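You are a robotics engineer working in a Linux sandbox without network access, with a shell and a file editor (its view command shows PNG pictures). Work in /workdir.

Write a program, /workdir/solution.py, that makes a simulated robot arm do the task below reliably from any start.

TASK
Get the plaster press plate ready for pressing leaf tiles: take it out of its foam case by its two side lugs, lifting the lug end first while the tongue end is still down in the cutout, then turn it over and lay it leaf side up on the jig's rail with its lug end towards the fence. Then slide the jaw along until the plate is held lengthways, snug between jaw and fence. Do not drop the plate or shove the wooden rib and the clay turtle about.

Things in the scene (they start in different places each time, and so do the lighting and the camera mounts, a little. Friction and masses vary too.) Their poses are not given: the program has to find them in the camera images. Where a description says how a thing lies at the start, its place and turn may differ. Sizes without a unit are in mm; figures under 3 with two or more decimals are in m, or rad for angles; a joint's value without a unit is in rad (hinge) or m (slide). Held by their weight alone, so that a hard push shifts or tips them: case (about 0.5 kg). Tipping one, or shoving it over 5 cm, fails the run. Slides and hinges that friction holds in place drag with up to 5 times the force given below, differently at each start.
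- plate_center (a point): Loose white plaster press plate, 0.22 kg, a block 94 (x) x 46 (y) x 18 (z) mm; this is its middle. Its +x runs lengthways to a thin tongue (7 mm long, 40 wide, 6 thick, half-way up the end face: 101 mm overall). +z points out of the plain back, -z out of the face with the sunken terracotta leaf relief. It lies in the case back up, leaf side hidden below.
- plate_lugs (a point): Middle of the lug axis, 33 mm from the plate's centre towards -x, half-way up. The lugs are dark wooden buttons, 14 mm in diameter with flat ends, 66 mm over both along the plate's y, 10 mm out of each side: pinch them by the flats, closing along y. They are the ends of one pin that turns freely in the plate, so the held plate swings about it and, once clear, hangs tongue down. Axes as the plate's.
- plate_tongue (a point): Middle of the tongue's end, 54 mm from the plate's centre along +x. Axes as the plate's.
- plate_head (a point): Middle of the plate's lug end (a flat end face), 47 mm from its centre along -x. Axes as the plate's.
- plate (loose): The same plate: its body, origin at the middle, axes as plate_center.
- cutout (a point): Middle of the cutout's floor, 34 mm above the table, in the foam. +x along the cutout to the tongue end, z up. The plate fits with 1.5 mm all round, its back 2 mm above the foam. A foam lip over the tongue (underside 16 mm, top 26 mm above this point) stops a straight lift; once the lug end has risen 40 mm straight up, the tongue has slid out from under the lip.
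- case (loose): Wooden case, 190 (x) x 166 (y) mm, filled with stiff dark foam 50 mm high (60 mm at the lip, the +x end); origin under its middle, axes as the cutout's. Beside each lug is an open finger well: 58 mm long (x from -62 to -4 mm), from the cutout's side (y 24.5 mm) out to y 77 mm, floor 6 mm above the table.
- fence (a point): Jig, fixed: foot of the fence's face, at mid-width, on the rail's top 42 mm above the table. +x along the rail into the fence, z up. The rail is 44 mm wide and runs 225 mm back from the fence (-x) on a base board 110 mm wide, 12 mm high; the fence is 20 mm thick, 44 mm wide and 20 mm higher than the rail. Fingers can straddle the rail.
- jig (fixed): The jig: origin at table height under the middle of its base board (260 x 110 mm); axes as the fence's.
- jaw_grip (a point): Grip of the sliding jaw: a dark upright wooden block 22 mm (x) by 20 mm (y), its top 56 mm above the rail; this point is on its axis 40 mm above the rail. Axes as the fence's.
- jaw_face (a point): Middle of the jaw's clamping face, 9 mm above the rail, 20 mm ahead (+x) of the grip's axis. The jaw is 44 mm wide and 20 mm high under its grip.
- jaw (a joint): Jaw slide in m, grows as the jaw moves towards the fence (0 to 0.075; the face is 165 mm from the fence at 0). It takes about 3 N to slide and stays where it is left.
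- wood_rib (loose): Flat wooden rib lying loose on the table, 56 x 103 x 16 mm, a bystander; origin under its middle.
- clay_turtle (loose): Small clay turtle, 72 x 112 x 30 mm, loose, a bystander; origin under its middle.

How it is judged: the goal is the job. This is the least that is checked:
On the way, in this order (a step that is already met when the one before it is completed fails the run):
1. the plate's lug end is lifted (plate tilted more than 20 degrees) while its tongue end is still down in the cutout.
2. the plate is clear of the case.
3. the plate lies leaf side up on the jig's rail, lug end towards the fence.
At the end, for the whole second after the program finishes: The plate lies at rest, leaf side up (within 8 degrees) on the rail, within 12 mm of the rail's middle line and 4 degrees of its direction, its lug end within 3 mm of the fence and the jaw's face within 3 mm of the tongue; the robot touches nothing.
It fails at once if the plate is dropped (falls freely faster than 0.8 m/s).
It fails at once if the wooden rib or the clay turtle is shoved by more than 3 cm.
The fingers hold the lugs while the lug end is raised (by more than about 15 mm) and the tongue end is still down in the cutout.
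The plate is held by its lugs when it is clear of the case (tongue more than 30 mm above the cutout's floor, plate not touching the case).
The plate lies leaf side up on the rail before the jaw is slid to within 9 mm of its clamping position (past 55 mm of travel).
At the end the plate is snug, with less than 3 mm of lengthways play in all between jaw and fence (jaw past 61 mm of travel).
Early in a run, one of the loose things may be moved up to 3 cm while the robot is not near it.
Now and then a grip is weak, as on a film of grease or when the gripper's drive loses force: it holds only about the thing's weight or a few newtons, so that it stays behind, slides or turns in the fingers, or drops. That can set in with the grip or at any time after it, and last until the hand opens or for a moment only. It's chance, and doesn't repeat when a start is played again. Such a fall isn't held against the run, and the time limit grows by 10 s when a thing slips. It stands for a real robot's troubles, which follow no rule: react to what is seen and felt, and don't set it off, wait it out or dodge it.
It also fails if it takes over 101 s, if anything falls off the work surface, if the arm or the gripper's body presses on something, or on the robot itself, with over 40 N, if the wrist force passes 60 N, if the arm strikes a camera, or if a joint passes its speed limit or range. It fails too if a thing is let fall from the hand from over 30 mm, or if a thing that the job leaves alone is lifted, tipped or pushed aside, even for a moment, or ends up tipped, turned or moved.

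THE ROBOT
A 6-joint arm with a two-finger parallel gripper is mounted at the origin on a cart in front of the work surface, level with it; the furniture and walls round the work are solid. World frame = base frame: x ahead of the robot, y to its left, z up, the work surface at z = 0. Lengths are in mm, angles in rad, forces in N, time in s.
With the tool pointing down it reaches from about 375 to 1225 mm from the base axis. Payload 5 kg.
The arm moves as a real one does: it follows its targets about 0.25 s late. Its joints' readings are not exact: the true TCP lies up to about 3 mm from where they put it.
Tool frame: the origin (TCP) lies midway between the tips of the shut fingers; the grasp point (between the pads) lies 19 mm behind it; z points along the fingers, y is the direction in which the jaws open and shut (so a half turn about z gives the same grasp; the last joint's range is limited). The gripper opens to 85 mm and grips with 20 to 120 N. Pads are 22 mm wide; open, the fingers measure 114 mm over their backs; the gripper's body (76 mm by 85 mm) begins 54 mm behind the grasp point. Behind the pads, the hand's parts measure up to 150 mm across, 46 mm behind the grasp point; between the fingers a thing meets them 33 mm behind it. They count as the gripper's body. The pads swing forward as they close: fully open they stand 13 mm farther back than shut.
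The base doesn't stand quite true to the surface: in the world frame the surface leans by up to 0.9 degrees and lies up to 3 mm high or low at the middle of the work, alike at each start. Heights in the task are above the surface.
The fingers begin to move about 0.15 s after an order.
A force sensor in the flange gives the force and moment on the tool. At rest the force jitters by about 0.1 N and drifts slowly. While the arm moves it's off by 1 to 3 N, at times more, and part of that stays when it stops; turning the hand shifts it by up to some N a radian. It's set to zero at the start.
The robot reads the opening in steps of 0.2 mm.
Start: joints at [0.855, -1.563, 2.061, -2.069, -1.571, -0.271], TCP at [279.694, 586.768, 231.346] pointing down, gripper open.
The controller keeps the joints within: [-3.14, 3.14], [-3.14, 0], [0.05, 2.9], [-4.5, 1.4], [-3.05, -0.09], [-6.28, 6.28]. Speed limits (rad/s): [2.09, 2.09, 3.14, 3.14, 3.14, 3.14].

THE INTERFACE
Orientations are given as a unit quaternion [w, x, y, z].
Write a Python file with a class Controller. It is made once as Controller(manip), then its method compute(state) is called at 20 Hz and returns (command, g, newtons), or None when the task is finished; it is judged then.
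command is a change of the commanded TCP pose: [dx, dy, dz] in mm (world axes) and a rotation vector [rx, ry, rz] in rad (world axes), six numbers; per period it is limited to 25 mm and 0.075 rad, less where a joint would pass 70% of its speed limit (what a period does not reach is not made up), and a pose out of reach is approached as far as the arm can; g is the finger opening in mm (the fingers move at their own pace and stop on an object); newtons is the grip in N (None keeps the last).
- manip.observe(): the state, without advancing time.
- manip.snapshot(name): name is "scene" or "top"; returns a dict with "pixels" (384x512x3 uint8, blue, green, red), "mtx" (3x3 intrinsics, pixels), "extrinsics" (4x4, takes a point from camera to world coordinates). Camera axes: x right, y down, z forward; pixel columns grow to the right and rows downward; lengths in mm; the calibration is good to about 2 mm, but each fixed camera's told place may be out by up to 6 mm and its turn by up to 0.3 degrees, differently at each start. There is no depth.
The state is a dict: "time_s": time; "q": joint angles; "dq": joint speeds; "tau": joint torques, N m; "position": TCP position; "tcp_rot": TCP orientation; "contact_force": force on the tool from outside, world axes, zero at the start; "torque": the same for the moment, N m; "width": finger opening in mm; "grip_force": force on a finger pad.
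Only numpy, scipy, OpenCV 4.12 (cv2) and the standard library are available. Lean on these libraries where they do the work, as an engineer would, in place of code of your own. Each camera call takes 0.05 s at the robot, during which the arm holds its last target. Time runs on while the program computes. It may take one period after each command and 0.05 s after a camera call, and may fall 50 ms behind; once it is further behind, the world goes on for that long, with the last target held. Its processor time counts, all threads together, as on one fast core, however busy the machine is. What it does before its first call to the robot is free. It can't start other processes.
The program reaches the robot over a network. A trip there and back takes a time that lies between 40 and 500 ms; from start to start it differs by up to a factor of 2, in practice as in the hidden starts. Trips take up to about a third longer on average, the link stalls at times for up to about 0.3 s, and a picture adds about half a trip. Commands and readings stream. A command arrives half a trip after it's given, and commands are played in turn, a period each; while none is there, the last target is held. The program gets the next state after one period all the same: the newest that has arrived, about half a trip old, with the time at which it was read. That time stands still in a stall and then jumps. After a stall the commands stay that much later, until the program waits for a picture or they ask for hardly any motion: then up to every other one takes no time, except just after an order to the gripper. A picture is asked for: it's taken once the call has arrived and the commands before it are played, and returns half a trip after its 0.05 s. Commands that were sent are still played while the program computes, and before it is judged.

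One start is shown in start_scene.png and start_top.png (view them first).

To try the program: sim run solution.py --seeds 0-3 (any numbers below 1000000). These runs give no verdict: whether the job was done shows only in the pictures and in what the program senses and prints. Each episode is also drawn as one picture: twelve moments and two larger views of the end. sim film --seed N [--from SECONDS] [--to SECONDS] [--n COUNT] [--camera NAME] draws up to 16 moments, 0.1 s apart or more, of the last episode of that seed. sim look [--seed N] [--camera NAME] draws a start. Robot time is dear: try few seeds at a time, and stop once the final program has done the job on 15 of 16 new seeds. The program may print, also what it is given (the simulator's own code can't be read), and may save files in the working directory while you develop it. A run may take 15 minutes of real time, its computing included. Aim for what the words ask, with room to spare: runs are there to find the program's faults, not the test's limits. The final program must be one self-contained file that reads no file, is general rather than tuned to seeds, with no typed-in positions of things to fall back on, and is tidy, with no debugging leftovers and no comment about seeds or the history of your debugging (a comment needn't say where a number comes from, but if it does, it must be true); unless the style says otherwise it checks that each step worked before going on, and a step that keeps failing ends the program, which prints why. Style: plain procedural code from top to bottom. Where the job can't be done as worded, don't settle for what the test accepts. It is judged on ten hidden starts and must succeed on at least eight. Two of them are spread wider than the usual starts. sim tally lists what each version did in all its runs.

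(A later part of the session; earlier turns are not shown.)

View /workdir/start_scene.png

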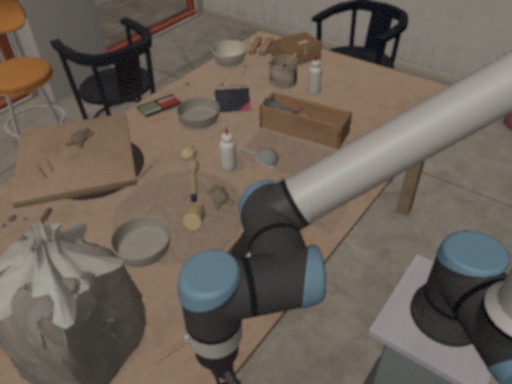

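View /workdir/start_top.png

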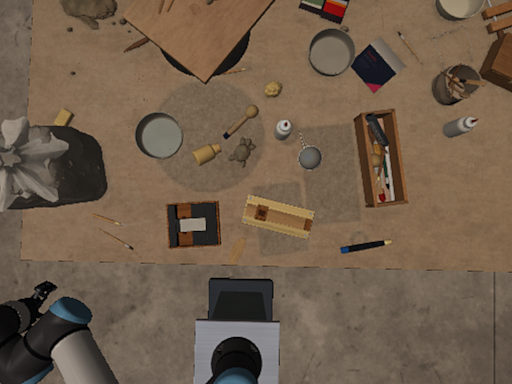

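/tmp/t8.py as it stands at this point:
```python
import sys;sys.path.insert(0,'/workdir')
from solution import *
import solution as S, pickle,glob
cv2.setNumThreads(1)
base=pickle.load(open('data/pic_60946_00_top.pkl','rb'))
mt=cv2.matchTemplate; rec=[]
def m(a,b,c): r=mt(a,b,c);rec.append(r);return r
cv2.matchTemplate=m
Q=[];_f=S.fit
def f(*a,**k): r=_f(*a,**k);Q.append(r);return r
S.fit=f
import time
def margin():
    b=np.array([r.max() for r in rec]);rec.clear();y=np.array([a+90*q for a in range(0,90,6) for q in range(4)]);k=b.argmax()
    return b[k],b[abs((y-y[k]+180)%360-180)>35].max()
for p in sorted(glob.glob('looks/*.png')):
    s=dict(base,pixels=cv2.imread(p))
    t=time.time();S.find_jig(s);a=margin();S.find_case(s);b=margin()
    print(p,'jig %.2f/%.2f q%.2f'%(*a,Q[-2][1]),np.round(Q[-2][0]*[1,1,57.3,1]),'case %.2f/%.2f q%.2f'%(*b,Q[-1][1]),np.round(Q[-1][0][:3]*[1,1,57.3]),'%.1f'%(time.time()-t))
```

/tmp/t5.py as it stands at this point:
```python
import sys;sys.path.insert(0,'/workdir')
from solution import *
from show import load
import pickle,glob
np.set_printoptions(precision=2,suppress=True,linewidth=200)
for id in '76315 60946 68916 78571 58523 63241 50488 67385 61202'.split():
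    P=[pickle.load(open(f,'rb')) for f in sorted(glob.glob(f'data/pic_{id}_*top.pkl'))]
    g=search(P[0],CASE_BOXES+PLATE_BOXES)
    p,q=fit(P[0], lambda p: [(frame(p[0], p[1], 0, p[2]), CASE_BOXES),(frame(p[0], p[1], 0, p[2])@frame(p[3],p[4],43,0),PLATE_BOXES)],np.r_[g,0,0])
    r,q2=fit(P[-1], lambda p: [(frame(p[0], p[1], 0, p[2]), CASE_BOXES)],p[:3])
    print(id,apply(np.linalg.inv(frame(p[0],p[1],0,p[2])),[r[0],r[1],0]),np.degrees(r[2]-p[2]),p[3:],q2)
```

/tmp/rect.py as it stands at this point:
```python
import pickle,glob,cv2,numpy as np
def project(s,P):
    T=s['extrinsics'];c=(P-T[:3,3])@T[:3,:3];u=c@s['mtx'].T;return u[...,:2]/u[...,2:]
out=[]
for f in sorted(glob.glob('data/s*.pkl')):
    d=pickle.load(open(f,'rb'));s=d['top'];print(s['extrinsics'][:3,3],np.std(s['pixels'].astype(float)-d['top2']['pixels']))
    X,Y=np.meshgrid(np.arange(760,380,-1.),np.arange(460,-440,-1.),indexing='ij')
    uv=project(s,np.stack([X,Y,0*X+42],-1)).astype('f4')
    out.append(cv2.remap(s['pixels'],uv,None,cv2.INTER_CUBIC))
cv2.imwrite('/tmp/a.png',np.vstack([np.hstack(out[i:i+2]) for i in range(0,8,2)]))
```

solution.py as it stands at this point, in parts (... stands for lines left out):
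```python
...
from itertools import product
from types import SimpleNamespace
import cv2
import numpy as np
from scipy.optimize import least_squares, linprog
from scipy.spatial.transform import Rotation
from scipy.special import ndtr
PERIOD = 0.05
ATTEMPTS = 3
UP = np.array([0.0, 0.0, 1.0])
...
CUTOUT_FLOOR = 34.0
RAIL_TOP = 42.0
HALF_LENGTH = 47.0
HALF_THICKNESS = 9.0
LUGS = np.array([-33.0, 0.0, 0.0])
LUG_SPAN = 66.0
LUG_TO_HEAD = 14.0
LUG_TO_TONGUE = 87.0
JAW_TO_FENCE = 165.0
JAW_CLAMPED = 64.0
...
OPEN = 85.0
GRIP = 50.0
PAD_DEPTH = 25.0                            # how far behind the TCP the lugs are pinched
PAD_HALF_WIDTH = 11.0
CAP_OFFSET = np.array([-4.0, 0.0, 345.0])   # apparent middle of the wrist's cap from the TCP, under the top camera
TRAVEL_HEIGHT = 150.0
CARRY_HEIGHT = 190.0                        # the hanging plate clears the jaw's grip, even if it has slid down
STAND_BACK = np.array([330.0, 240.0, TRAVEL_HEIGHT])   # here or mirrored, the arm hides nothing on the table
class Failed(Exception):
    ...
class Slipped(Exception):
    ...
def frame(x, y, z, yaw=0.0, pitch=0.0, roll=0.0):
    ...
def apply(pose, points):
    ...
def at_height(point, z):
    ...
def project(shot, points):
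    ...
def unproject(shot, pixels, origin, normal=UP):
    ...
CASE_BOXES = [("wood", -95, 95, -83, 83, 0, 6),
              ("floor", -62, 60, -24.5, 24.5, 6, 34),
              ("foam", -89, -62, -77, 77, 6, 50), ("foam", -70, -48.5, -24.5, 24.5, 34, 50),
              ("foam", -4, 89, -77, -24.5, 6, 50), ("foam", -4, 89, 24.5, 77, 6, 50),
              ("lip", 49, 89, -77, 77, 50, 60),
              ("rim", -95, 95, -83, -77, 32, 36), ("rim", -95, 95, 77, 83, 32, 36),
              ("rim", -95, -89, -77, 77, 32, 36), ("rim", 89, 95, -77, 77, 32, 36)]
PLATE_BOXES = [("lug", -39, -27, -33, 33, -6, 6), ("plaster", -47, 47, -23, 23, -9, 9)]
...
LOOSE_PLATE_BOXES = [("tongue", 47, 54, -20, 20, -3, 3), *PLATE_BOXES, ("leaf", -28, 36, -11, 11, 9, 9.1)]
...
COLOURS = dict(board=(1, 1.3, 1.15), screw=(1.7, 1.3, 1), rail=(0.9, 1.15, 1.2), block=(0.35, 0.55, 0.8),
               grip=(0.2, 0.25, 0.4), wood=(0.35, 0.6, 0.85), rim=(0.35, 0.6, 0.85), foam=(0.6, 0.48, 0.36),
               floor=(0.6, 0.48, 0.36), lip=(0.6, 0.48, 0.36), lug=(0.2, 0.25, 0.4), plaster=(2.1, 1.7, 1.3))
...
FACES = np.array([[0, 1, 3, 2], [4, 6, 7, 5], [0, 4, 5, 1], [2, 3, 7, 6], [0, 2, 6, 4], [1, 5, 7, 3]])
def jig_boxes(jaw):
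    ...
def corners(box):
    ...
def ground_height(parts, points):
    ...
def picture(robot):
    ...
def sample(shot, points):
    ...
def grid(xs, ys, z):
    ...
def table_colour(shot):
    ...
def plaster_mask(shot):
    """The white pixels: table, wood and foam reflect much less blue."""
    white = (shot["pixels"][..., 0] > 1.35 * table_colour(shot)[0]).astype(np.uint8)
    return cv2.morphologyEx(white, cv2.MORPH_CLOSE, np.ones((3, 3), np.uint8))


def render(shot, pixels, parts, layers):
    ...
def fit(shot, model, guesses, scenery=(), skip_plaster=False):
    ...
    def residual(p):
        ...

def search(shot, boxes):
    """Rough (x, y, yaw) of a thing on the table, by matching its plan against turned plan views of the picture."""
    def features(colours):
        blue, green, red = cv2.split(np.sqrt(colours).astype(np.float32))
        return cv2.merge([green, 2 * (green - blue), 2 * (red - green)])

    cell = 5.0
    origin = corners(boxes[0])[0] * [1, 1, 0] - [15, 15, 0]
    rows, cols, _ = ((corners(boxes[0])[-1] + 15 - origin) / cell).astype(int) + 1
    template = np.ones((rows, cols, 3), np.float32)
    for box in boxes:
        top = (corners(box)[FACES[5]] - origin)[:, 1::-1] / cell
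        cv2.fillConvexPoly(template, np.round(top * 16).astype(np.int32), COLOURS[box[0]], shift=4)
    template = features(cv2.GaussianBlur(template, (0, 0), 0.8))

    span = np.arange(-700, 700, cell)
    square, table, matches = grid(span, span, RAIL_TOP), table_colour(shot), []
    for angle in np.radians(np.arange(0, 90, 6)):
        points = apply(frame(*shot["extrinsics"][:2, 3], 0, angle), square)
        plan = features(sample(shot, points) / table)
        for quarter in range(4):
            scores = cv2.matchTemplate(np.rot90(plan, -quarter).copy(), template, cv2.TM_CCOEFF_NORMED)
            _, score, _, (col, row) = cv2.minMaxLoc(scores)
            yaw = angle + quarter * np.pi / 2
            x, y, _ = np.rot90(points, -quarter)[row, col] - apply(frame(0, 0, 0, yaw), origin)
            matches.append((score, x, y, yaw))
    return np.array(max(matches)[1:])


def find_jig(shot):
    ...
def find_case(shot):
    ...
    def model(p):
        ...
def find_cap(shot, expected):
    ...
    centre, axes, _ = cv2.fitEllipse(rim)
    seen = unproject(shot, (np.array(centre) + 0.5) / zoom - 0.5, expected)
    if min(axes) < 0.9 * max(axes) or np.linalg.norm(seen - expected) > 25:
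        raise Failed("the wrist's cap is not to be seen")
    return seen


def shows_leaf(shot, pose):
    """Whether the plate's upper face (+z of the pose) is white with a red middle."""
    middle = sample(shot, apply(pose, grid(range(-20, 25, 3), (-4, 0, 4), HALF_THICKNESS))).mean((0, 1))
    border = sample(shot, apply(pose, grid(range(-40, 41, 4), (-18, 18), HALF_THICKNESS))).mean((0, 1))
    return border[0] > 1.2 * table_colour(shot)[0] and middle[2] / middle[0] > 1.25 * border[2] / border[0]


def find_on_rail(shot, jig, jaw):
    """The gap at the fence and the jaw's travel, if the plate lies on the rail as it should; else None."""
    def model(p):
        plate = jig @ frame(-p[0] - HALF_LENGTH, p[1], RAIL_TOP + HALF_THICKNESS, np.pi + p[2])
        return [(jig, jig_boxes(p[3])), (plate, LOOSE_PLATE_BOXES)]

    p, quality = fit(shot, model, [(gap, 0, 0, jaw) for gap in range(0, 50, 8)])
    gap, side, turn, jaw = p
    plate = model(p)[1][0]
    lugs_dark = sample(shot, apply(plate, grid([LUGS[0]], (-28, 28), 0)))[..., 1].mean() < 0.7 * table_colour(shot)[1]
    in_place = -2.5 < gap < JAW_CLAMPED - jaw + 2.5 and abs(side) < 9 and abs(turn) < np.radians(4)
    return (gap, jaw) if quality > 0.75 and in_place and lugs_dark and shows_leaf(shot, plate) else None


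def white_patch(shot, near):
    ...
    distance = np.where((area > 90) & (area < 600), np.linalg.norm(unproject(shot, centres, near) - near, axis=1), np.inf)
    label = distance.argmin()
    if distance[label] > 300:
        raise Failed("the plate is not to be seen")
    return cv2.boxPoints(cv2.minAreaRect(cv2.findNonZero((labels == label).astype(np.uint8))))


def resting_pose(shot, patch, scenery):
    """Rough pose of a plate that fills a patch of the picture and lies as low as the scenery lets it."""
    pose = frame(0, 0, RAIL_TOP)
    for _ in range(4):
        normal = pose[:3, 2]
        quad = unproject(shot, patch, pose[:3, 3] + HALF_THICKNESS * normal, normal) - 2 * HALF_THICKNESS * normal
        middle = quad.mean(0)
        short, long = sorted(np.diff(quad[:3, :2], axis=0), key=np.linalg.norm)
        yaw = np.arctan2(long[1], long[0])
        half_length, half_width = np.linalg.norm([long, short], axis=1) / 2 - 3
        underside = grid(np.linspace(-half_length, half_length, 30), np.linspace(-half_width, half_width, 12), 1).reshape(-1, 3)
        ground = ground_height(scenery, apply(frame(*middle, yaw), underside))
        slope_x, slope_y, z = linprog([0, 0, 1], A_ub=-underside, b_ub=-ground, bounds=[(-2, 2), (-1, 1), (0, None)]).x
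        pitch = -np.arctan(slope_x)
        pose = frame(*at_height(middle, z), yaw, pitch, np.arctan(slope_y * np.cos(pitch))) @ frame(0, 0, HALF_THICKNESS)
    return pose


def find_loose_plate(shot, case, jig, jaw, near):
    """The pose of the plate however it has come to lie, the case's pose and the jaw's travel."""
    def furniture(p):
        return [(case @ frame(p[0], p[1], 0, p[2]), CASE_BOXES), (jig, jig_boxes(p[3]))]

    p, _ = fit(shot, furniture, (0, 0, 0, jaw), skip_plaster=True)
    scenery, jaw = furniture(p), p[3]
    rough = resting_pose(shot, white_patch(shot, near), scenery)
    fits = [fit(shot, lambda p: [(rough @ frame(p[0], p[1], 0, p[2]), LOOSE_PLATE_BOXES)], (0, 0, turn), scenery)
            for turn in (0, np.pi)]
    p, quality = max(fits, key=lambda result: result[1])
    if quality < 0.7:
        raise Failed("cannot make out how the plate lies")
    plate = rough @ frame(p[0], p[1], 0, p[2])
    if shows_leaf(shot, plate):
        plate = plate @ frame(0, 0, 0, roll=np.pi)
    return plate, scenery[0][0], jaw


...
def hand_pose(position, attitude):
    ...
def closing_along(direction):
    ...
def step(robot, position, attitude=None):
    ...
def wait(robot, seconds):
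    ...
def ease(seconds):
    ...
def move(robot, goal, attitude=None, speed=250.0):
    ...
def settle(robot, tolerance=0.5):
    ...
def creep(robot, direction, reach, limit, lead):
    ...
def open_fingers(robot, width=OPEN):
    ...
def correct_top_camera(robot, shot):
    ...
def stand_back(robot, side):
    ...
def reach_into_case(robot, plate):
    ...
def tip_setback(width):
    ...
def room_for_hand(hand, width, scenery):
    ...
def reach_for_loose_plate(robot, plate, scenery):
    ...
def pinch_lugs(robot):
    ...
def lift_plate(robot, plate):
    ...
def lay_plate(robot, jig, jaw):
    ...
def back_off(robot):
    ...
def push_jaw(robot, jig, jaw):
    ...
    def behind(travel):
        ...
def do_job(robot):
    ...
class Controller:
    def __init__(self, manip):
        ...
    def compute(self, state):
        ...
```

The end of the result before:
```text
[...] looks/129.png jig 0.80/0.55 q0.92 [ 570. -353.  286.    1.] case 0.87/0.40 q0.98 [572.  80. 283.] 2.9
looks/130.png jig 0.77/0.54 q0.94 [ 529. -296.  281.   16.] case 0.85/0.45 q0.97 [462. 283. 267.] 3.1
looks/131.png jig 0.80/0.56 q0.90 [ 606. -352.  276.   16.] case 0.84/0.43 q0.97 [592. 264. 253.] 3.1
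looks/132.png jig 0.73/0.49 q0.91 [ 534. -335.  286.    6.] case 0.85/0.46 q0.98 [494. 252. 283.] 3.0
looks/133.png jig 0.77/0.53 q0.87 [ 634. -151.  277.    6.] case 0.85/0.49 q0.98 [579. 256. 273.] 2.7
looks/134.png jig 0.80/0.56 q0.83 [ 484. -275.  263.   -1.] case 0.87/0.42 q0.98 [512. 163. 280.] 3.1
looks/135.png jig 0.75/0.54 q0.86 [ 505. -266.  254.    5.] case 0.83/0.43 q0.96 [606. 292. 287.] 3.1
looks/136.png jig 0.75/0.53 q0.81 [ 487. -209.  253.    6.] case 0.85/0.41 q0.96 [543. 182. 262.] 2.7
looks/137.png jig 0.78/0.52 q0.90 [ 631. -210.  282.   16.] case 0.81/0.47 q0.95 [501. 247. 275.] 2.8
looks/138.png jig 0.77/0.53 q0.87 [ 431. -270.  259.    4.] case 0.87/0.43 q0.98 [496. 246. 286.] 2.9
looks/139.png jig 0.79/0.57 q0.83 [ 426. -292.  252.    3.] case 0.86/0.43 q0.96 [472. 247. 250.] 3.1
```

```bash
cd /workdir; sed -i 's/    cell = 5.0/    cell = 7.0/; s/cv2.GaussianBlur(template, (0, 0), 0.8)/cv2.GaussianBlur(template, (0, 0), 0.6)/; s/quality > 0.75 and in_place/quality > 0.65 and in_place/' solution.py
OMP_NUM_THREADS=1 python3 /tmp/t8.py > /tmp/o2.txt; sort -k3 /tmp/o2.txt | head -4; wc -l /tmp/o2.txt
cat > /tmp/t9.py <<'E'
import sys;sys.path.insert(0,'/workdir')
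from solution import *
import pickle,glob
np.set_printoptions(precision=2,suppress=True,linewidth=200)
base=pickle.load(open('data/pic_60946_00_top.pkl','rb'));R=[]
for p in sorted(glob.glob('looks/*.png')):
    s=dict(base,pixels=cv2.imread(p));J,jaw=find_jig(s);C,P=find_case(s);t=table_colour(s)
    c=lambda T,*g:sample(s,apply(T,grid(*g))).mean((0,1))/t
    cs=[c(P,range(-35,36,5),(-10,0,10),9),c(J,range(-190,0,10),(40,),12),c(J,range(-190,0,10),(-40,),12),c(J,range(-120,-20,10),(0,),42),c(C,(65,70,75),range(-50,50,10),60)]
    R.append([v for x in cs for v in (x[0],x[0]/x[2])])
    L,_,_=find_loose_plate(s,C,J,jaw,C[:3,3]+[0,0,42]);r=np.linalg.inv(P)@L
    if abs(r-np.eye(4))[:3,:3].max()>.03 or abs(r[:3,3]).max()>1.5: print(p,r[:3])
R=np.array(R);print('plate, board, board, rail, foam: (blue, blue/red)');print(R.min(0));print(R.max(0))
E
OMP_NUM_THREADS=1 python3 /tmp/t9.py
```

```text
looks/119.png jig 0.68/0.49 q0.84 [ 568. -176.  286.    6.] case 0.78/0.42 q0.96 [494. 264. 256.] 2.2
looks/103.png jig 0.68/0.50 q0.83 [ 546. -347.  278.   10.] case 0.82/0.41 q0.97 [550. 119. 283.] 1.9
looks/121.png jig 0.69/0.46 q0.90 [ 538. -381.  276.   23.] case 0.81/0.45 q0.97 [536. 237. 272.] 2.0
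looks/132.png jig 0.69/0.49 q0.91 [ 534. -334.  286.    6.] case 0.81/0.46 q0.98 [494. 252. 283.] 2.1
40 /tmp/o2.txt
plate, board, board, rail, foam: (blue, blue/red)
[1.41 1.27 0.87 0.76 0.88 0.75 0.71 0.66 0.34 1.23]
[1.9  1.43 1.23 0.84 1.27 0.85 1.   0.75 1.03 1.64]
```

```bash
cd /workdir; python3 - <<'E'
s=open('solution.py').read()
def rep(a,b):
    global s
    assert s.count(a)==1,a
    s=s.replace(a,b)
rep('''    """The white pixels: table, wood and foam reflect much less blue."""
    white = (shot["pixels"][..., 0] > 1.35 * table_colour(shot)[0]).astype(np.uint8)
''','''    """The white pixels: brighter than table and foam, and less red than table and wood."""
    blue, _, red = cv2.split(shot["pixels"] / table_colour(shot))
    white = ((blue > 1.2) & (blue > 1.13 * red)).astype(np.uint8)
''')
i=s.index("def shows_leaf");j=s.index("def find_on_rail")
s=s[:i]+'''def shows_leaf(shot, pose):
    """Whether the plate's upper face (+z of the pose) is white with a red middle."""
    def redness(xs, ys):
        blue, _, red = sample(shot, apply(pose, grid(xs, ys, HALF_THICKNESS))).mean((0, 1)) / table_colour(shot)
        return red / blue

    middle, border = redness(range(-20, 25, 3), (-4, 0, 4)), redness(range(-40, 41, 4), (-18, 18))
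    return border < 1 and middle > 1.25 * border


'''+s[j:]
open('solution.py','w').write(s)
E
cat > /tmp/t10.py <<'E'
import sys;sys.path.insert(0,'/workdir')
from solution import *
import solution as S,pickle,glob
np.set_printoptions(precision=2,suppress=True,linewidth=200)
def sl(shot,pose):
    r=lambda xs,ys:(lambda c:c[2]/c[0])(sample(shot, apply(pose, grid(xs, ys, 9))).mean((0, 1)) / table_colour(shot))
    m,b=r(range(-20, 25, 3), (-4, 0, 4)),r(range(-40, 41, 4), (-18, 18))
    print('border %.2f ratio %.2f lug %.2f'%(b,m/b,sample(shot, apply(pose, grid([LUGS[0]], (-28, 28), 0)))[..., 1].mean()/table_colour(shot)[1]));return True
S.shows_leaf=sl;ims=[]
for id in '76315 60946 68916 78571 58523 63241 50488 61202 441392 365766 440516 441385 439063'.split():
    P=[pickle.load(open(f,'rb')) for f in sorted(glob.glob(f'data/pic_{id}_*top.pkl'))]
    J,jaw=find_jig(P[0]);S.find_on_rail(P[-1],J,64)
    ims.append(plaster_mask(P[-1])[110:280,120:380]*255)
for id in '439063 927982 956108'.split(): ims.append(plaster_mask(pickle.load(open(f'data/pic_{id}_03_top.pkl','rb')))[110:280,120:380]*255)
cv2.imwrite('/tmp/a.png',cv2.resize(np.vstack([np.hstack(ims[i:i+4]) for i in range(0,16,4)]),None,fx=1.5,fy=1.5))
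E
OMP_NUM_THREADS=1 python3 /tmp/t10.py & OMP_NUM_THREADS=1 python3 /tmp/t9.py; wait
```

View /tmp/a.png

```text
border 0.74 ratio 1.58 lug 0.08
border 0.71 ratio 1.67 lug 0.12
border 0.72 ratio 1.70 lug 0.07
border 0.70 ratio 1.65 lug 0.10
border 0.75 ratio 1.55 lug 0.14
border 0.71 ratio 1.73 lug 0.17
border 0.77 ratio 1.72 lug 0.27
border 0.71 ratio 1.63 lug 0.11
border 0.75 ratio 1.67 lug 0.13
border 0.74 ratio 1.63 lug 0.10
border 0.74 ratio 1.60 lug 0.08
border 0.73 ratio 1.51 lug 0.25
border 0.74 ratio 1.49 lug 0.27
looks/130.png [[-1.   -0.01 -0.02  2.09]
 [ 0.02 -0.94 -0.35  5.2 ]
 [-0.01 -0.35  0.94  9.04]]
plate, board, board, rail, foam: (blue, blue/red)
[1.41 1.27 0.87 0.76 0.88 0.75 0.71 0.66 0.34 1.23]
[1.9  1.43 1.23 0.84 1.27 0.85 1.   0.75 1.03 1.64]
```

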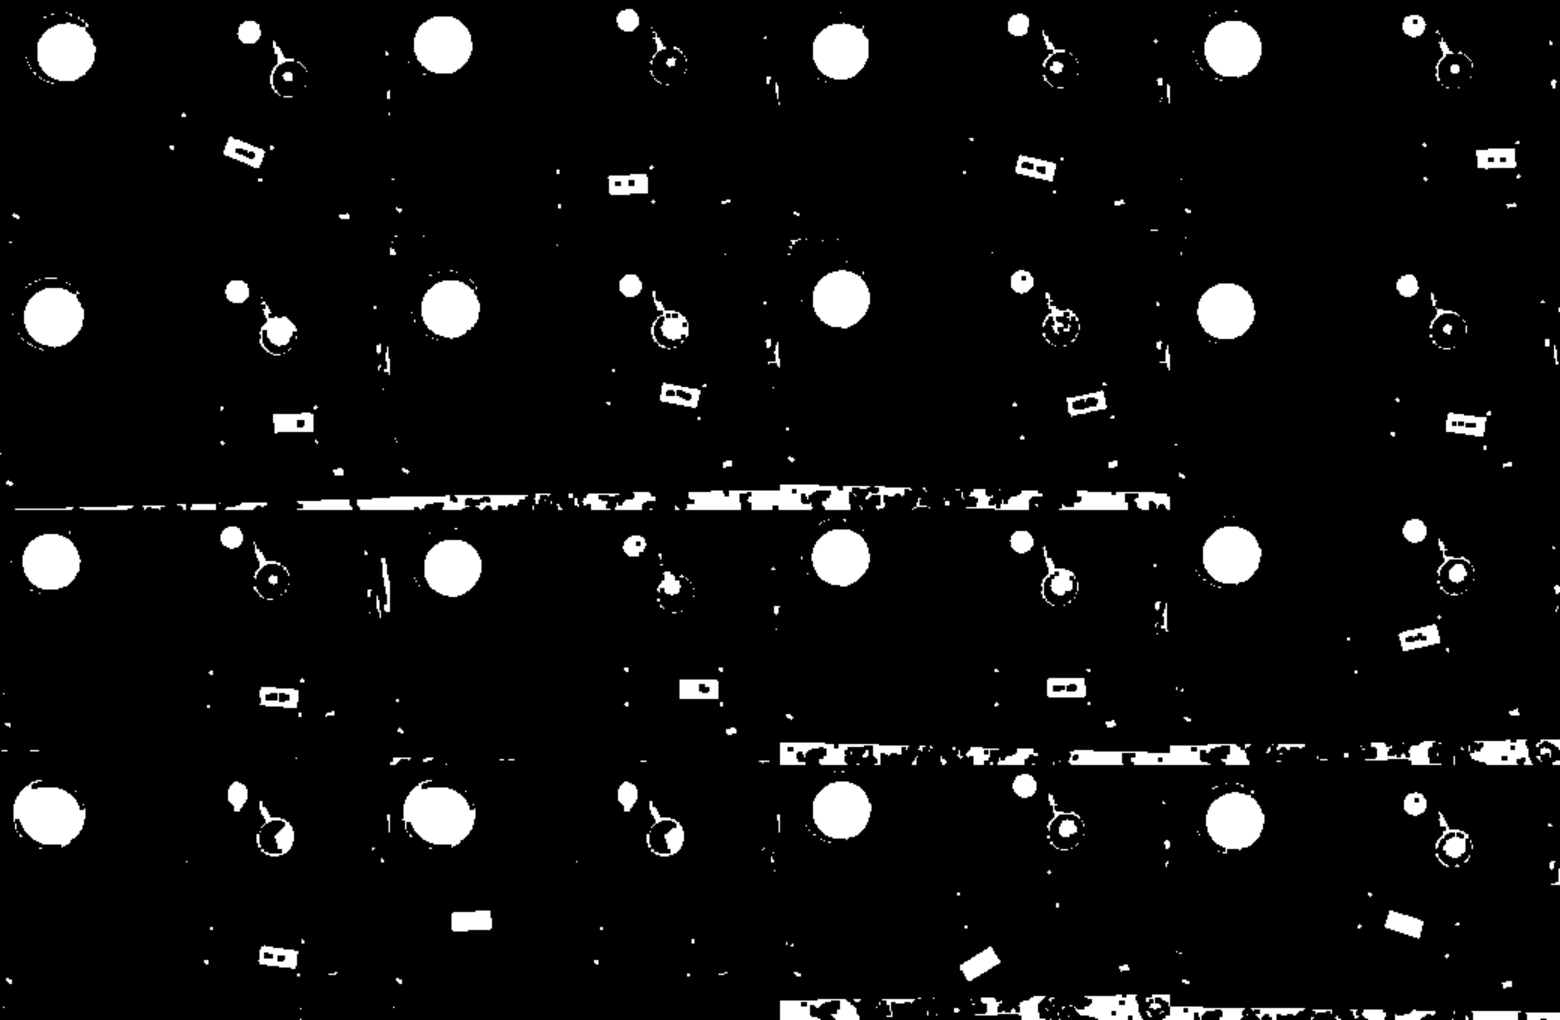

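```bash
cd /workdir; python3 - <<'E'
s=open('solution.py').read()
def rep(a,b):
    global s
    assert s.count(a)==1,a
    s=s.replace(a,b)
rep('''    return cv2.morphologyEx(white, cv2.MORPH_CLOSE, np.ones((3, 3), np.uint8))
''','''    disc = cv2.getStructuringElement(cv2.MORPH_ELLIPSE, (5, 5))
    return cv2.morphologyEx(cv2.morphologyEx(white, cv2.MORPH_CLOSE, np.ones((5, 5), np.uint8)), cv2.MORPH_OPEN, disc)
''')
i=s.index("    rough = resting_pose(shot, white_patch");j=s.index("    if shows_leaf(shot, plate):\n        plate =")
s=s[:i]+'''    patch = white_patch(shot, near)
    for _ in range(2):
        rough = resting_pose(shot, patch, scenery)
        fits = [fit(shot, lambda p: [(rough @ frame(p[0], p[1], 0, p[2]), LOOSE_PLATE_BOXES)], (0, 0, turn), scenery)
                for turn in (0, np.pi)]
        p, quality = max(fits, key=lambda result: result[1])
        plate = rough @ frame(p[0], p[1], 0, p[2])
        patch = project(shot, apply(plate, corners(PLATE_BOXES[-1])[FACES[5]]))
    if quality < 0.7:
        raise Failed("cannot make out how the plate lies")
'''+s[j:]
open('solution.py','w').write(s)
E
OMP_NUM_THREADS=1 python3 /tmp/t9.py
./mktest.sh d 'rise=58'; ./mktest.sh e "spot=('case',125,10,10,-1,22,0)"; ./mktest.sh f "spot=('jig',-135,-36,-25,1,55,12)";  ./mktest.sh g "spot=('jig',-90,8,12,-1,40,42)"
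sim run t_d.py --seeds 23 >/tmp/ra; sim run t_e.py --seeds 24 >/tmp/rb; sim run t_f.py --seeds 25 >/tmp/rc;  sim run t_g.py --seeds 22 >/tmp/rd; cat /tmp/r[abcd]
```

```text
plate, board, board, rail, foam: (blue, blue/red)
[1.41 1.27 0.87 0.76 0.88 0.75 0.71 0.66 0.34 1.23]
[1.9  1.43 1.23 0.84 1.27 0.85 1.   0.75 1.03 1.64]
seed 23: ran (69.68 s, 4.38 s of it while the program computed)
  peaks (forces smoothed over 0.04 s; joint_speed as a share of its limit): {'wrist_N': 22.44, 'joint_speed': 0.38}
  printed:
    LOG 901278
      fit [ 643.64 -164.62    4.6     1.88] 0.900
      fit [504.64 249.05   4.44   1.24   0.45   0.  ] 0.987
    The lugs are not in the fingers; looking for the plate.
      fit [ 5.12 -2.57 -0.01  1.87] 0.901
      fit [-0.    0.01 -0.    1.88] 0.975
      fit [-0.58  1.09  0.02] 0.990
      fit [-0.39  1.33  3.16] 0.968
      fit [ 0.   -0.01  0.  ] 0.990
      fit [0.16 0.21 3.14] 0.969
    LOOSE [511.48 264.12  52.08] [-107.56   12.19    0.  ]
      creep 31.8 s None
      creep 43.7 s 9.3
      creep 48.8 s 2.5
      fit [ 6.7  -0.42 -0.04  1.89] 0.899
      creep 64.4 s 8.0
      fit [-0.38  0.87 -0.   64.41] 0.894
    Clamped: the jaw is at 64.4 mm, the gap at the fence is -0.4 mm.
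seed 23 drawn, picture: /workdir/pics/film_27_23.png
1 run
seed 24: ran (32.75 s, 3.86 s of it while the program computed)
  peaks (forces smoothed over 0.04 s; joint_speed as a share of its limit): {'wrist_N': 15.58, 'joint_speed': 0.36}
  printed:
    LOG 202735
      fit [ 520.39 -269.65    4.65   18.8 ] 0.866
      fit [605.56 123.47   4.72   0.69  -1.02  -0.01] 0.963
      creep 23.6 s 8.3
    The lugs are not in the fingers; looking for the plate.
      fit [ 8.04  0.01  0.   18.8 ] 0.854
      fit [-2.57 -0.13 -0.   18.79] 0.954
      fit [ 2.22 -1.77 -0.05] 0.960
      fit [ 7.71 -2.32  3.09] 0.861
      fit [-1.24  0.28 -0.  ] 0.934
      fit [-2.45  0.43  3.14] 0.853
    LOOSE [613.55  -9.17   9.  ] [-91.69   0.     0.  ]
    Giving up: there is no room for the fingers beside the lugs
seed 24 drawn, picture: /workdir/pics/film_28_24.png
1 run
seed 25: stopped at 19.77 s: the force at the wrist passed 60 N (19.77 s, 1.77 s of it while the program computed)
  peaks (forces smoothed over 0.04 s; joint_speed as a share of its limit): {'wrist_N': 66.85, 'joint_speed': 0.36}
  printed:
    LOG 607205
      fit [ 590.09 -245.26    5.01    6.88] 0.878
      fit [541.16 183.88   4.62   0.87   0.44  -0.  ] 0.987
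seed 25 drawn, picture: /workdir/pics/film_29_25.png
1 run
seed 22: ran (82.17 s, 3.69 s of it while the program computed)
  peaks (forces smoothed over 0.04 s; joint_speed as a share of its limit): {'wrist_N': 24.41, 'joint_speed': 0.38}
  printed:
    LOG 580998
      fit [ 543.15 -243.36    4.4     8.92] 0.899
      fit [512.1  262.9    4.82   1.22   0.48   0.  ] 0.966
      creep 24.6 s 6.5
    The lugs are not in the fingers; looking for the plate.
      fit [67.5  -1.86  0.01 10.04] 0.840
      fit [0.   0.   0.   8.94] 0.955
      fit [ 0.38 -0.03 -0.01] 0.955
      fit [ 1.33 -0.51  3.14] 0.803
      fit [0.02 0.   0.  ] 0.955
      fit [ 0.86 -0.47  3.15] 0.803
    LOOSE [ 580.01 -128.01   61.1 ] [-108.02   13.67    0.  ]
      creep 45.8 s None
      creep 57.1 s 11.6
      creep 62.4 s 2.4
      fit [ 8.95 -0.28  0.    8.94] 0.904
      creep 77.2 s 7.6
      fit [ 0.55 -0.62  0.   63.53] 0.903
    Clamped: the jaw is at 63.5 mm, the gap at the fence is 0.6 mm.
seed 22 drawn, picture: /workdir/pics/film_30_22.png
1 run
```

```bash
cd /workdir; python3 - <<'E'
import pickle,glob,cv2,numpy as np
from solution import *
ims=[]
for id,c in (('901278',(510,260)),('202735',(610,40))):
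    s=pickle.load(open(f'data/pic_{id}_03_top.pkl','rb'));g=grid(c[0]-np.arange(-130,130,.6),c[1]-np.arange(-130,130,.6),45)
    ims+=[sample(s,g),sample(dict(s,pixels=np.dstack([plaster_mask(s)*255]*3)),g)]
cv2.imwrite('/tmp/a.png',np.hstack(ims).astype('u1'))
E
```

View /tmp/a.png

View /workdir/pics/film_28_24.png

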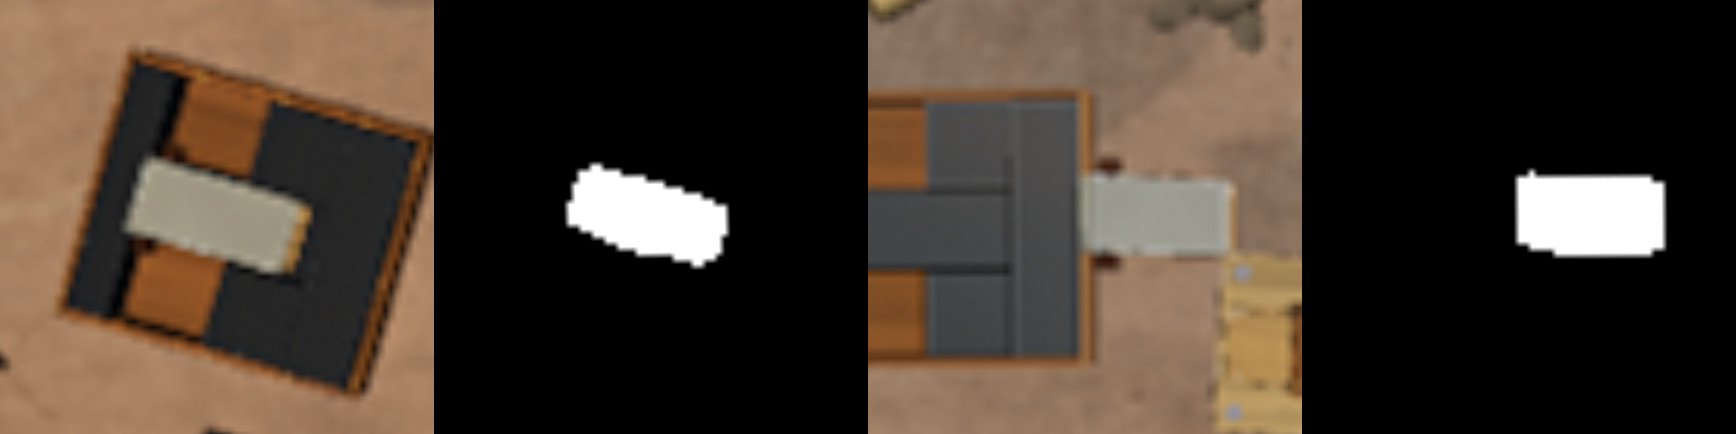

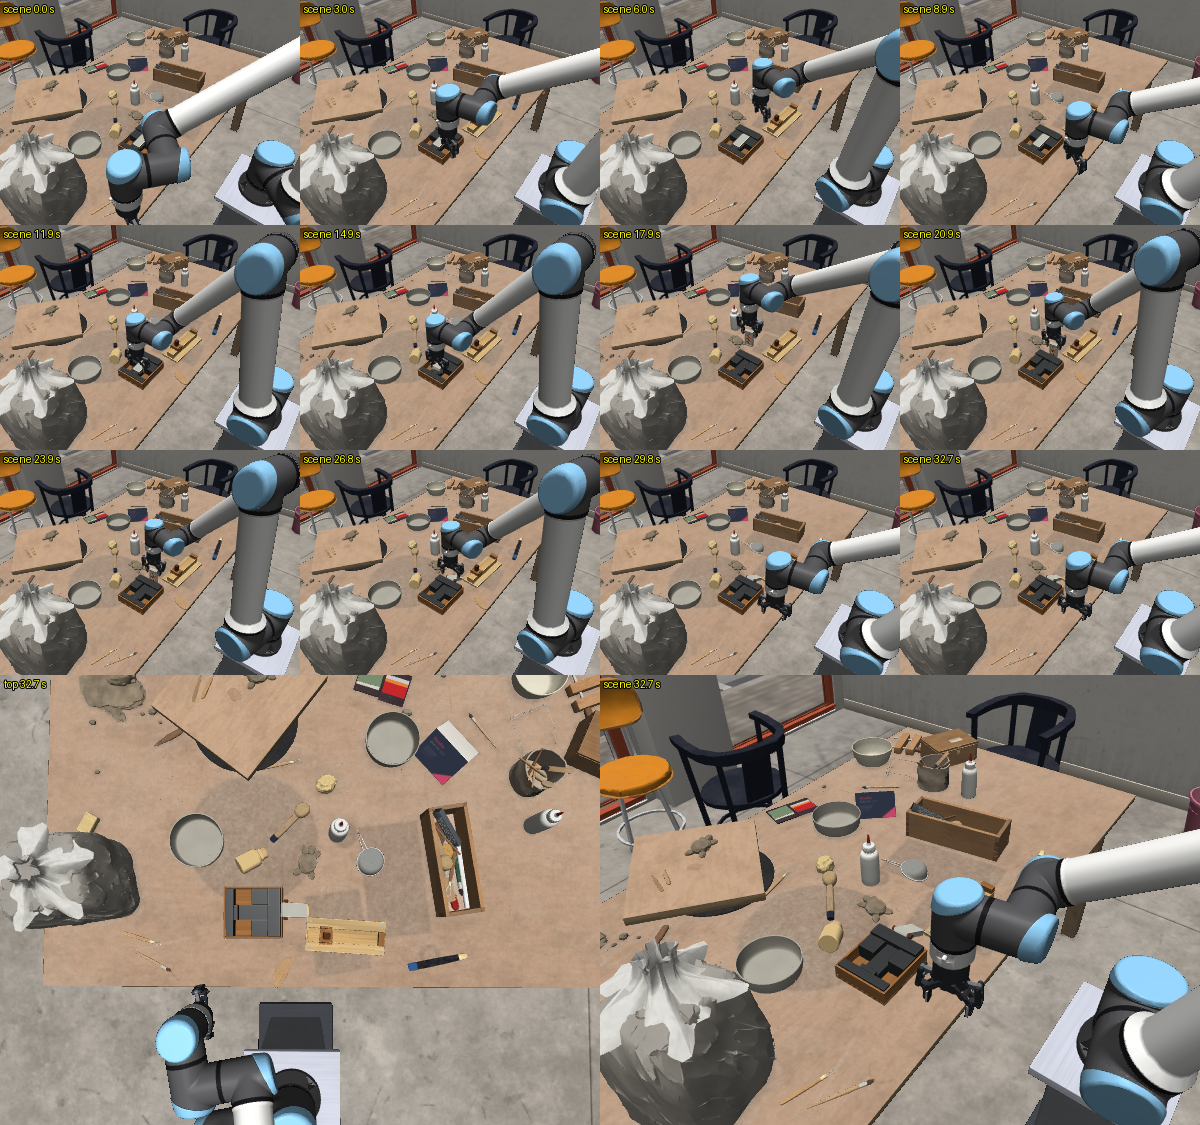

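```bash
cd /workdir; python3 - <<'E'
s=open('solution.py').read()
def rep(a,b):
    global s
    assert s.count(a)==1,a
    s=s.replace(a,b)
rep("def resting_pose(shot, patch, scenery):","def resting_pose(shot, patch, scenery, overhang=0):")
rep('''lies as low as the scenery lets it."""''','''lies as low as the scenery lets it.

    `overhang` lengthens the footprint at both ends, so that it catches on an edge that it only just reaches.
    """''')
rep("axis=1) / 2 - 3","axis=1) / 2 - [3 - overhang, 3]")
i=s.index("    patch = white_patch(shot, near)");j=s.index("    if quality < 0.7:\n        raise Failed(\"cannot make")
s=s[:i]+'''
    def refine(rough):
        fits = [fit(shot, lambda p: [(rough @ frame(p[0], p[1], 0, p[2]), LOOSE_PLATE_BOXES)], (0, 0, turn), scenery)
                for turn in (0, np.pi)]
        p, quality = max(fits, key=lambda result: result[1])
        return rough @ frame(p[0], p[1], 0, p[2]), quality

    # A first fit sharpens the outline. The lowest pose is then kept unless a propped one fits clearly better.
    plate, _ = refine(resting_pose(shot, white_patch(shot, near), scenery))
    outline = project(shot, apply(plate, corners(PLATE_BOXES[-1])[FACES[5]]))
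    plate, quality = refine(resting_pose(shot, outline, scenery))
    for overhang in (3, 6):
        propped, propped_quality = refine(resting_pose(shot, outline, scenery, overhang))
        if 1 - propped_quality < 0.8 * (1 - quality):
            plate, quality = propped, propped_quality
'''+s[j:]
open('solution.py','w').write(s)
E
cat > /tmp/t11.py <<'E'
import sys;sys.path.insert(0,'/workdir')
from solution import *
import solution as S,pickle,glob,time
np.set_printoptions(precision=2,suppress=True,linewidth=200)
_r=S.resting_pose;_f=S.fit
def e(T): return T[:3,3],np.degrees(Rotation.from_matrix(T[:3,:3]).as_euler('ZYX'))
def r(*a): T=_r(*a);print('\n   rest',*e(T),end=' ');return T
def f(*a,**k): x=_f(*a,**k);print('%.3f'%x[1],end=' ');return x
S.resting_pose=r;S.fit=f
for id,n in (('202735',(600,0)),('901278',(510,260)),('439063',(570,230)),('927982',(470,-40)),('956108',(570,-140))):
    P=[pickle.load(open(f,'rb')) for f in sorted(glob.glob(f'data/pic_{id}_*top.pkl'))]
    J,jaw=find_jig(P[0]);C,_=find_case(P[2]);t=time.time()
    T,_,_=S.find_loose_plate(P[3],C,J,jaw,np.r_[n,42.]);print('\n',id,*e(T),'lug',apply(T,LUGS),time.time()-t)
E
OMP_NUM_THREADS=1 python3 /tmp/t11.py; OMP_NUM_THREADS=1 python3 /tmp/t9.py
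```

```text
0.866 0.963 0.954 
   rest [612.42   1.37  38.11] [-88.49  38.58   0.  ] 0.960 0.861 
   rest [611.12  -4.82   9.  ] [-91.56   0.     0.  ] 0.934 0.853 
   rest [611.12  -4.82   9.  ] [-91.56   0.     0.  ] 0.934 0.853 
   rest [610.99  -7.45   9.  ] [-91.49   0.     0.  ] 0.925 0.849 
 202735 [611.43  -3.59   9.  ] [-91.69   0.     0.  ] lug [612.4  29.4   9. ] 2.0949840545654297
0.900 0.987 0.975 
   rest [510.89 260.4   52.06] [-108.53   12.08   -1.04] 0.990 0.968 
   rest [512.22 260.6   52.08] [-107.57   12.19    0.  ] 0.990 0.969 
   rest [512.07 260.46  52.45] [-107.46   11.39   -0.99] 0.990 0.969 
   rest [512.2  260.38  52.5 ] [-107.43   11.14    0.  ] 0.990 0.969 
 901278 [512.21 260.6   52.08] [-107.56   12.19    0.  ] lug [521.95 291.35  59.05] 0.7725543975830078
0.913 0.983 0.977 
   rest [573.52 224.54  50.37] [-87.06   0.    21.56] 0.977 0.974 
   rest [571.38 226.05  43.  ] [-87.66   0.     0.  ] 0.988 0.982 
   rest [571.52 225.95  50.86] [-87.99  10.02   0.  ] 0.987 0.979 
   rest [571.53 225.86  51.16] [-87.98   9.73   0.  ] 0.987 0.979 
 439063 [569.77 226.56  43.  ] [-88.28   0.     0.  ] lug [568.78 259.55  43.  ] 1.050414800643921
0.874 0.984 0.971 
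   rest [452.35 -32.24   9.  ] [-59.08   0.     0.  ] 0.960 0.897 
   rest [453.88 -33.     9.  ] [-59.02   0.     0.  ] 0.960 0.897 
   rest [453.88 -33.     9.  ] [-59.02   0.     0.  ] 0.960 0.897 
   rest [453.88 -33.     9.  ] [-59.02   0.     0.  ] 0.960 0.897 
 927982 [453.87 -33.     9.  ] [-59.02   0.     0.  ] lug [436.88  -4.71   9.  ] 1.6655170917510986
0.899 0.966 0.955 
   rest [ 578.05 -131.8    61.1 ] [-107.42   13.77    0.  ] 0.954 0.806 
   rest [ 578.11 -131.61   61.1 ] [-108.14   13.65    0.  ] 0.954 0.806 
   rest [ 578.1  -131.62   61.5 ] [-108.14   13.25    0.  ] 0.954 0.806 
   rest [ 579.05 -128.37   79.76] [-108.35   31.34   -0.  ] 0.940 0.789 
 956108 [ 578.11 -131.62   61.1 ] [-108.13   13.65    0.  ] lug [ 588.09 -101.14   68.89] 0.7899620532989502
looks/125.png [[ 0.97 -0.02 -0.26  1.04]
 [ 0.02  1.   -0.01  1.22]
 [ 0.26  0.    0.97 12.66]]
plate, board, board, rail, foam: (blue, blue/red)
[1.41 1.27 0.87 0.76 0.88 0.75 0.71 0.66 0.34 1.23]
[1.9  1.43 1.23 0.84 1.27 0.85 1.   0.75 1.03 1.64]
```

```bash
cd /workdir; python3 - <<'E'
s=open('solution.py').read()
def rep(a,b):
    global s
    assert s.count(a)==1,a
    s=s.replace(a,b)
rep("def resting_pose(shot, patch, scenery, overhang=0):","def resting_pose(shot, patch, scenery):")
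rep('''lies as low as the scenery lets it.

    `overhang` lengthens the footprint at both ends, so that it catches on an edge that it only just reaches.
    """''','''lies as low as the scenery lets it."""''')
rep("axis=1) / 2 - [3 - overhang, 3]","axis=1) / 2 - 3")
i=s.index("\n    def refine(rough)");j=s.index("    if quality < 0.7:\n        raise Failed(\"cannot make")
s=s[:i]+'''
    # Either end may be the lug end. The second round starts from the sharper outline that the first one fitted.
    patch, candidates = white_patch(shot, near), []
    for _ in range(2):
        rough = resting_pose(shot, patch, scenery)
        for turn in (0, np.pi):
            p, quality = fit(shot, lambda p: [(rough @ frame(p[0], p[1], 0, p[2]), LOOSE_PLATE_BOXES)], (0, 0, turn), scenery)
            candidates.append((quality, rough @ frame(p[0], p[1], 0, p[2])))
        quality, plate = max(candidates, key=lambda candidate: candidate[0])
        patch = project(shot, apply(plate, corners(PLATE_BOXES[-1])[FACES[5]]))
'''+s[j:]
open('solution.py','w').write(s)
E
OMP_NUM_THREADS=1 python3 /tmp/t11.py | grep lug; OMP_NUM_THREADS=1 python3 /tmp/t9.py
./mktest.sh e "spot=('case',125,10,10,-1,22,0)"; ./mktest.sh f "spot=('jig',-100,14,28,1,50,42)"; ./mktest.sh h "spot=('case',-30,0,0,1,35,34)"
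sim run t_e.py --seeds 24 >/tmp/ra; sim run t_f.py --seeds 25 >/tmp/rb;  sim run t_h.py --seeds 26 >/tmp/rc; cat /tmp/r[abc]
```

```text
 202735 [610.7   -0.41  36.72] [-91.91  38.53  -2.13] lug [611.55  25.39  57.28] 1.7008070945739746
 901278 [512.1  260.6   52.16] [-107.55   12.1    -0.84] lug [521.83 291.37  59.08] 0.5172665119171143
 439063 [569.77 226.56  43.  ] [-88.28   0.     0.  ] lug [568.78 259.55  43.  ] 0.6209981441497803
 927982 [453.87 -33.     9.  ] [-59.02   0.     0.  ] lug [436.88  -4.71   9.  ] 1.4895405769348145
 956108 [ 578.11 -131.62   61.1 ] [-108.13   13.65    0.  ] lug [ 588.09 -101.14   68.89] 0.4636359214782715
plate, board, board, rail, foam: (blue, blue/red)
[1.41 1.27 0.87 0.76 0.88 0.75 0.71 0.66 0.34 1.23]
[1.9  1.43 1.23 0.84 1.27 0.85 1.   0.75 1.03 1.64]
seed 24: ran (76.51 s, 4.94 s of it while the program computed)
  peaks (forces smoothed over 0.04 s; joint_speed as a share of its limit): {'wrist_N': 28.67, 'joint_speed': 0.37}
  printed:
    LOG 567911
      fit [ 520.39 -269.65    4.65   18.8 ] 0.866
      fit [605.54 123.46   4.72   0.71  -1.03  -0.01] 0.964
      creep 23.7 s 8.3
    The lugs are not in the fingers; looking for the plate.
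      fit [ 8.04  0.01  0.   18.8 ] 0.855
      fit [-2.56 -0.13 -0.   18.79] 0.954
      fit [ 2.23 -1.74 -0.05] 0.959
      fit [ 7.61 -2.46  3.09] 0.861
      fit [-1.26  0.24 -0.  ] 0.934
      fit [-2.49  0.36  3.14] 0.853
    LOOSE [612.83  -6.    36.72] [-91.82  38.53  -2.08]
      creep 44.8 s None
      creep 52.9 s 1.8
      creep 58.0 s 2.5
      fit [10.86 -1.56  0.01 18.85] 0.880
      creep 71.7 s 9.1
      fit [ 0.32 -1.63 -0.   63.75] 0.879
    Clamped: the jaw is at 63.7 mm, the gap at the fence is 0.3 mm.
seed 24 drawn, picture: /workdir/pics/film_31_24.png
1 run
seed 25: ran (76.4 s, 3.67 s of it while the program computed)
  peaks (forces smoothed over 0.04 s; joint_speed as a share of its limit): {'wrist_N': 25.99, 'joint_speed': 0.41}
  printed:
    LOG 87158
      fit [ 590.09 -245.26    5.01    6.88] 0.878
      fit [541.16 183.86   4.62   0.88   0.45  -0.01] 0.987
      creep 23.1 s 6.9
    The lugs are not in the fingers; looking for the plate.
      fit [8.01 0.03 0.   6.88] 0.820
      fit [ 0.   -0.01 -0.    6.88] 0.973
      fit [-2.27 -0.79 -0.  ] 0.641
      fit [-0.05 -0.64  3.14] 0.851
      fit [-0.01 -0.01  0.  ] 0.851
      fit [2.24 0.15 3.14] 0.643
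    LOOSE [ 659.45 -169.76   15.77] [ 139.12   -5.06 -171.68]
      creep 41.6 s 16.6
      creep 52.1 s 6.8
      creep 57.4 s 2.6
      fit [ 8.42 -1.75 -0.03  6.89] 0.882
      creep 71.7 s 8.6
      fit [ 0.66  0.25  0.   63.9 ] 0.889
    Clamped: the jaw is at 63.9 mm, the gap at the fence is 0.7 mm.
seed 25 drawn, picture: /workdir/pics/film_32_25.png
1 run
seed 26: ran (82.28 s, 4.72 s of it while the program computed)
  peaks (forces smoothed over 0.04 s; joint_speed as a share of its limit): {'wrist_N': 23.41, 'joint_speed': 0.37}
  printed:
    LOG 138621
      fit [ 527.09 -312.68    4.6    18.54] 0.792
      fit [481.57 211.41   4.86   1.22   0.86   0.  ] 0.965
      creep 23.8 s 9.4
    The lugs are not in the fingers; looking for the plate.
      fit [ 9.95 30.08 -0.18 18.55] 0.832
      fit [ 0.01  0.   -0.   18.54] 0.907
      fit [-2.73 -0.02  0.  ] 0.935
      fit [ 1.02 -0.06  3.14] 0.959
      fit [-0.02  0.   -0.  ] 0.960
      fit [ 4.22 -0.06  3.14] 0.935
    LOOSE [484.3  194.19  57.54] [ 97.17  20.01 180.  ]
      creep 44.7 s None
      creep 57.1 s 8.9
      creep 62.5 s 2.5
      fit [11.01 -2.96  0.01 18.56] 0.845
      creep 77.4 s 9.7
      fit [ 0.44 -3.11  0.01 63.75] 0.839
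    Clamped: the jaw is at 63.7 mm, the gap at the fence is 0.4 mm.
seed 26 drawn, picture: /workdir/pics/film_33_26.png
1 run
```

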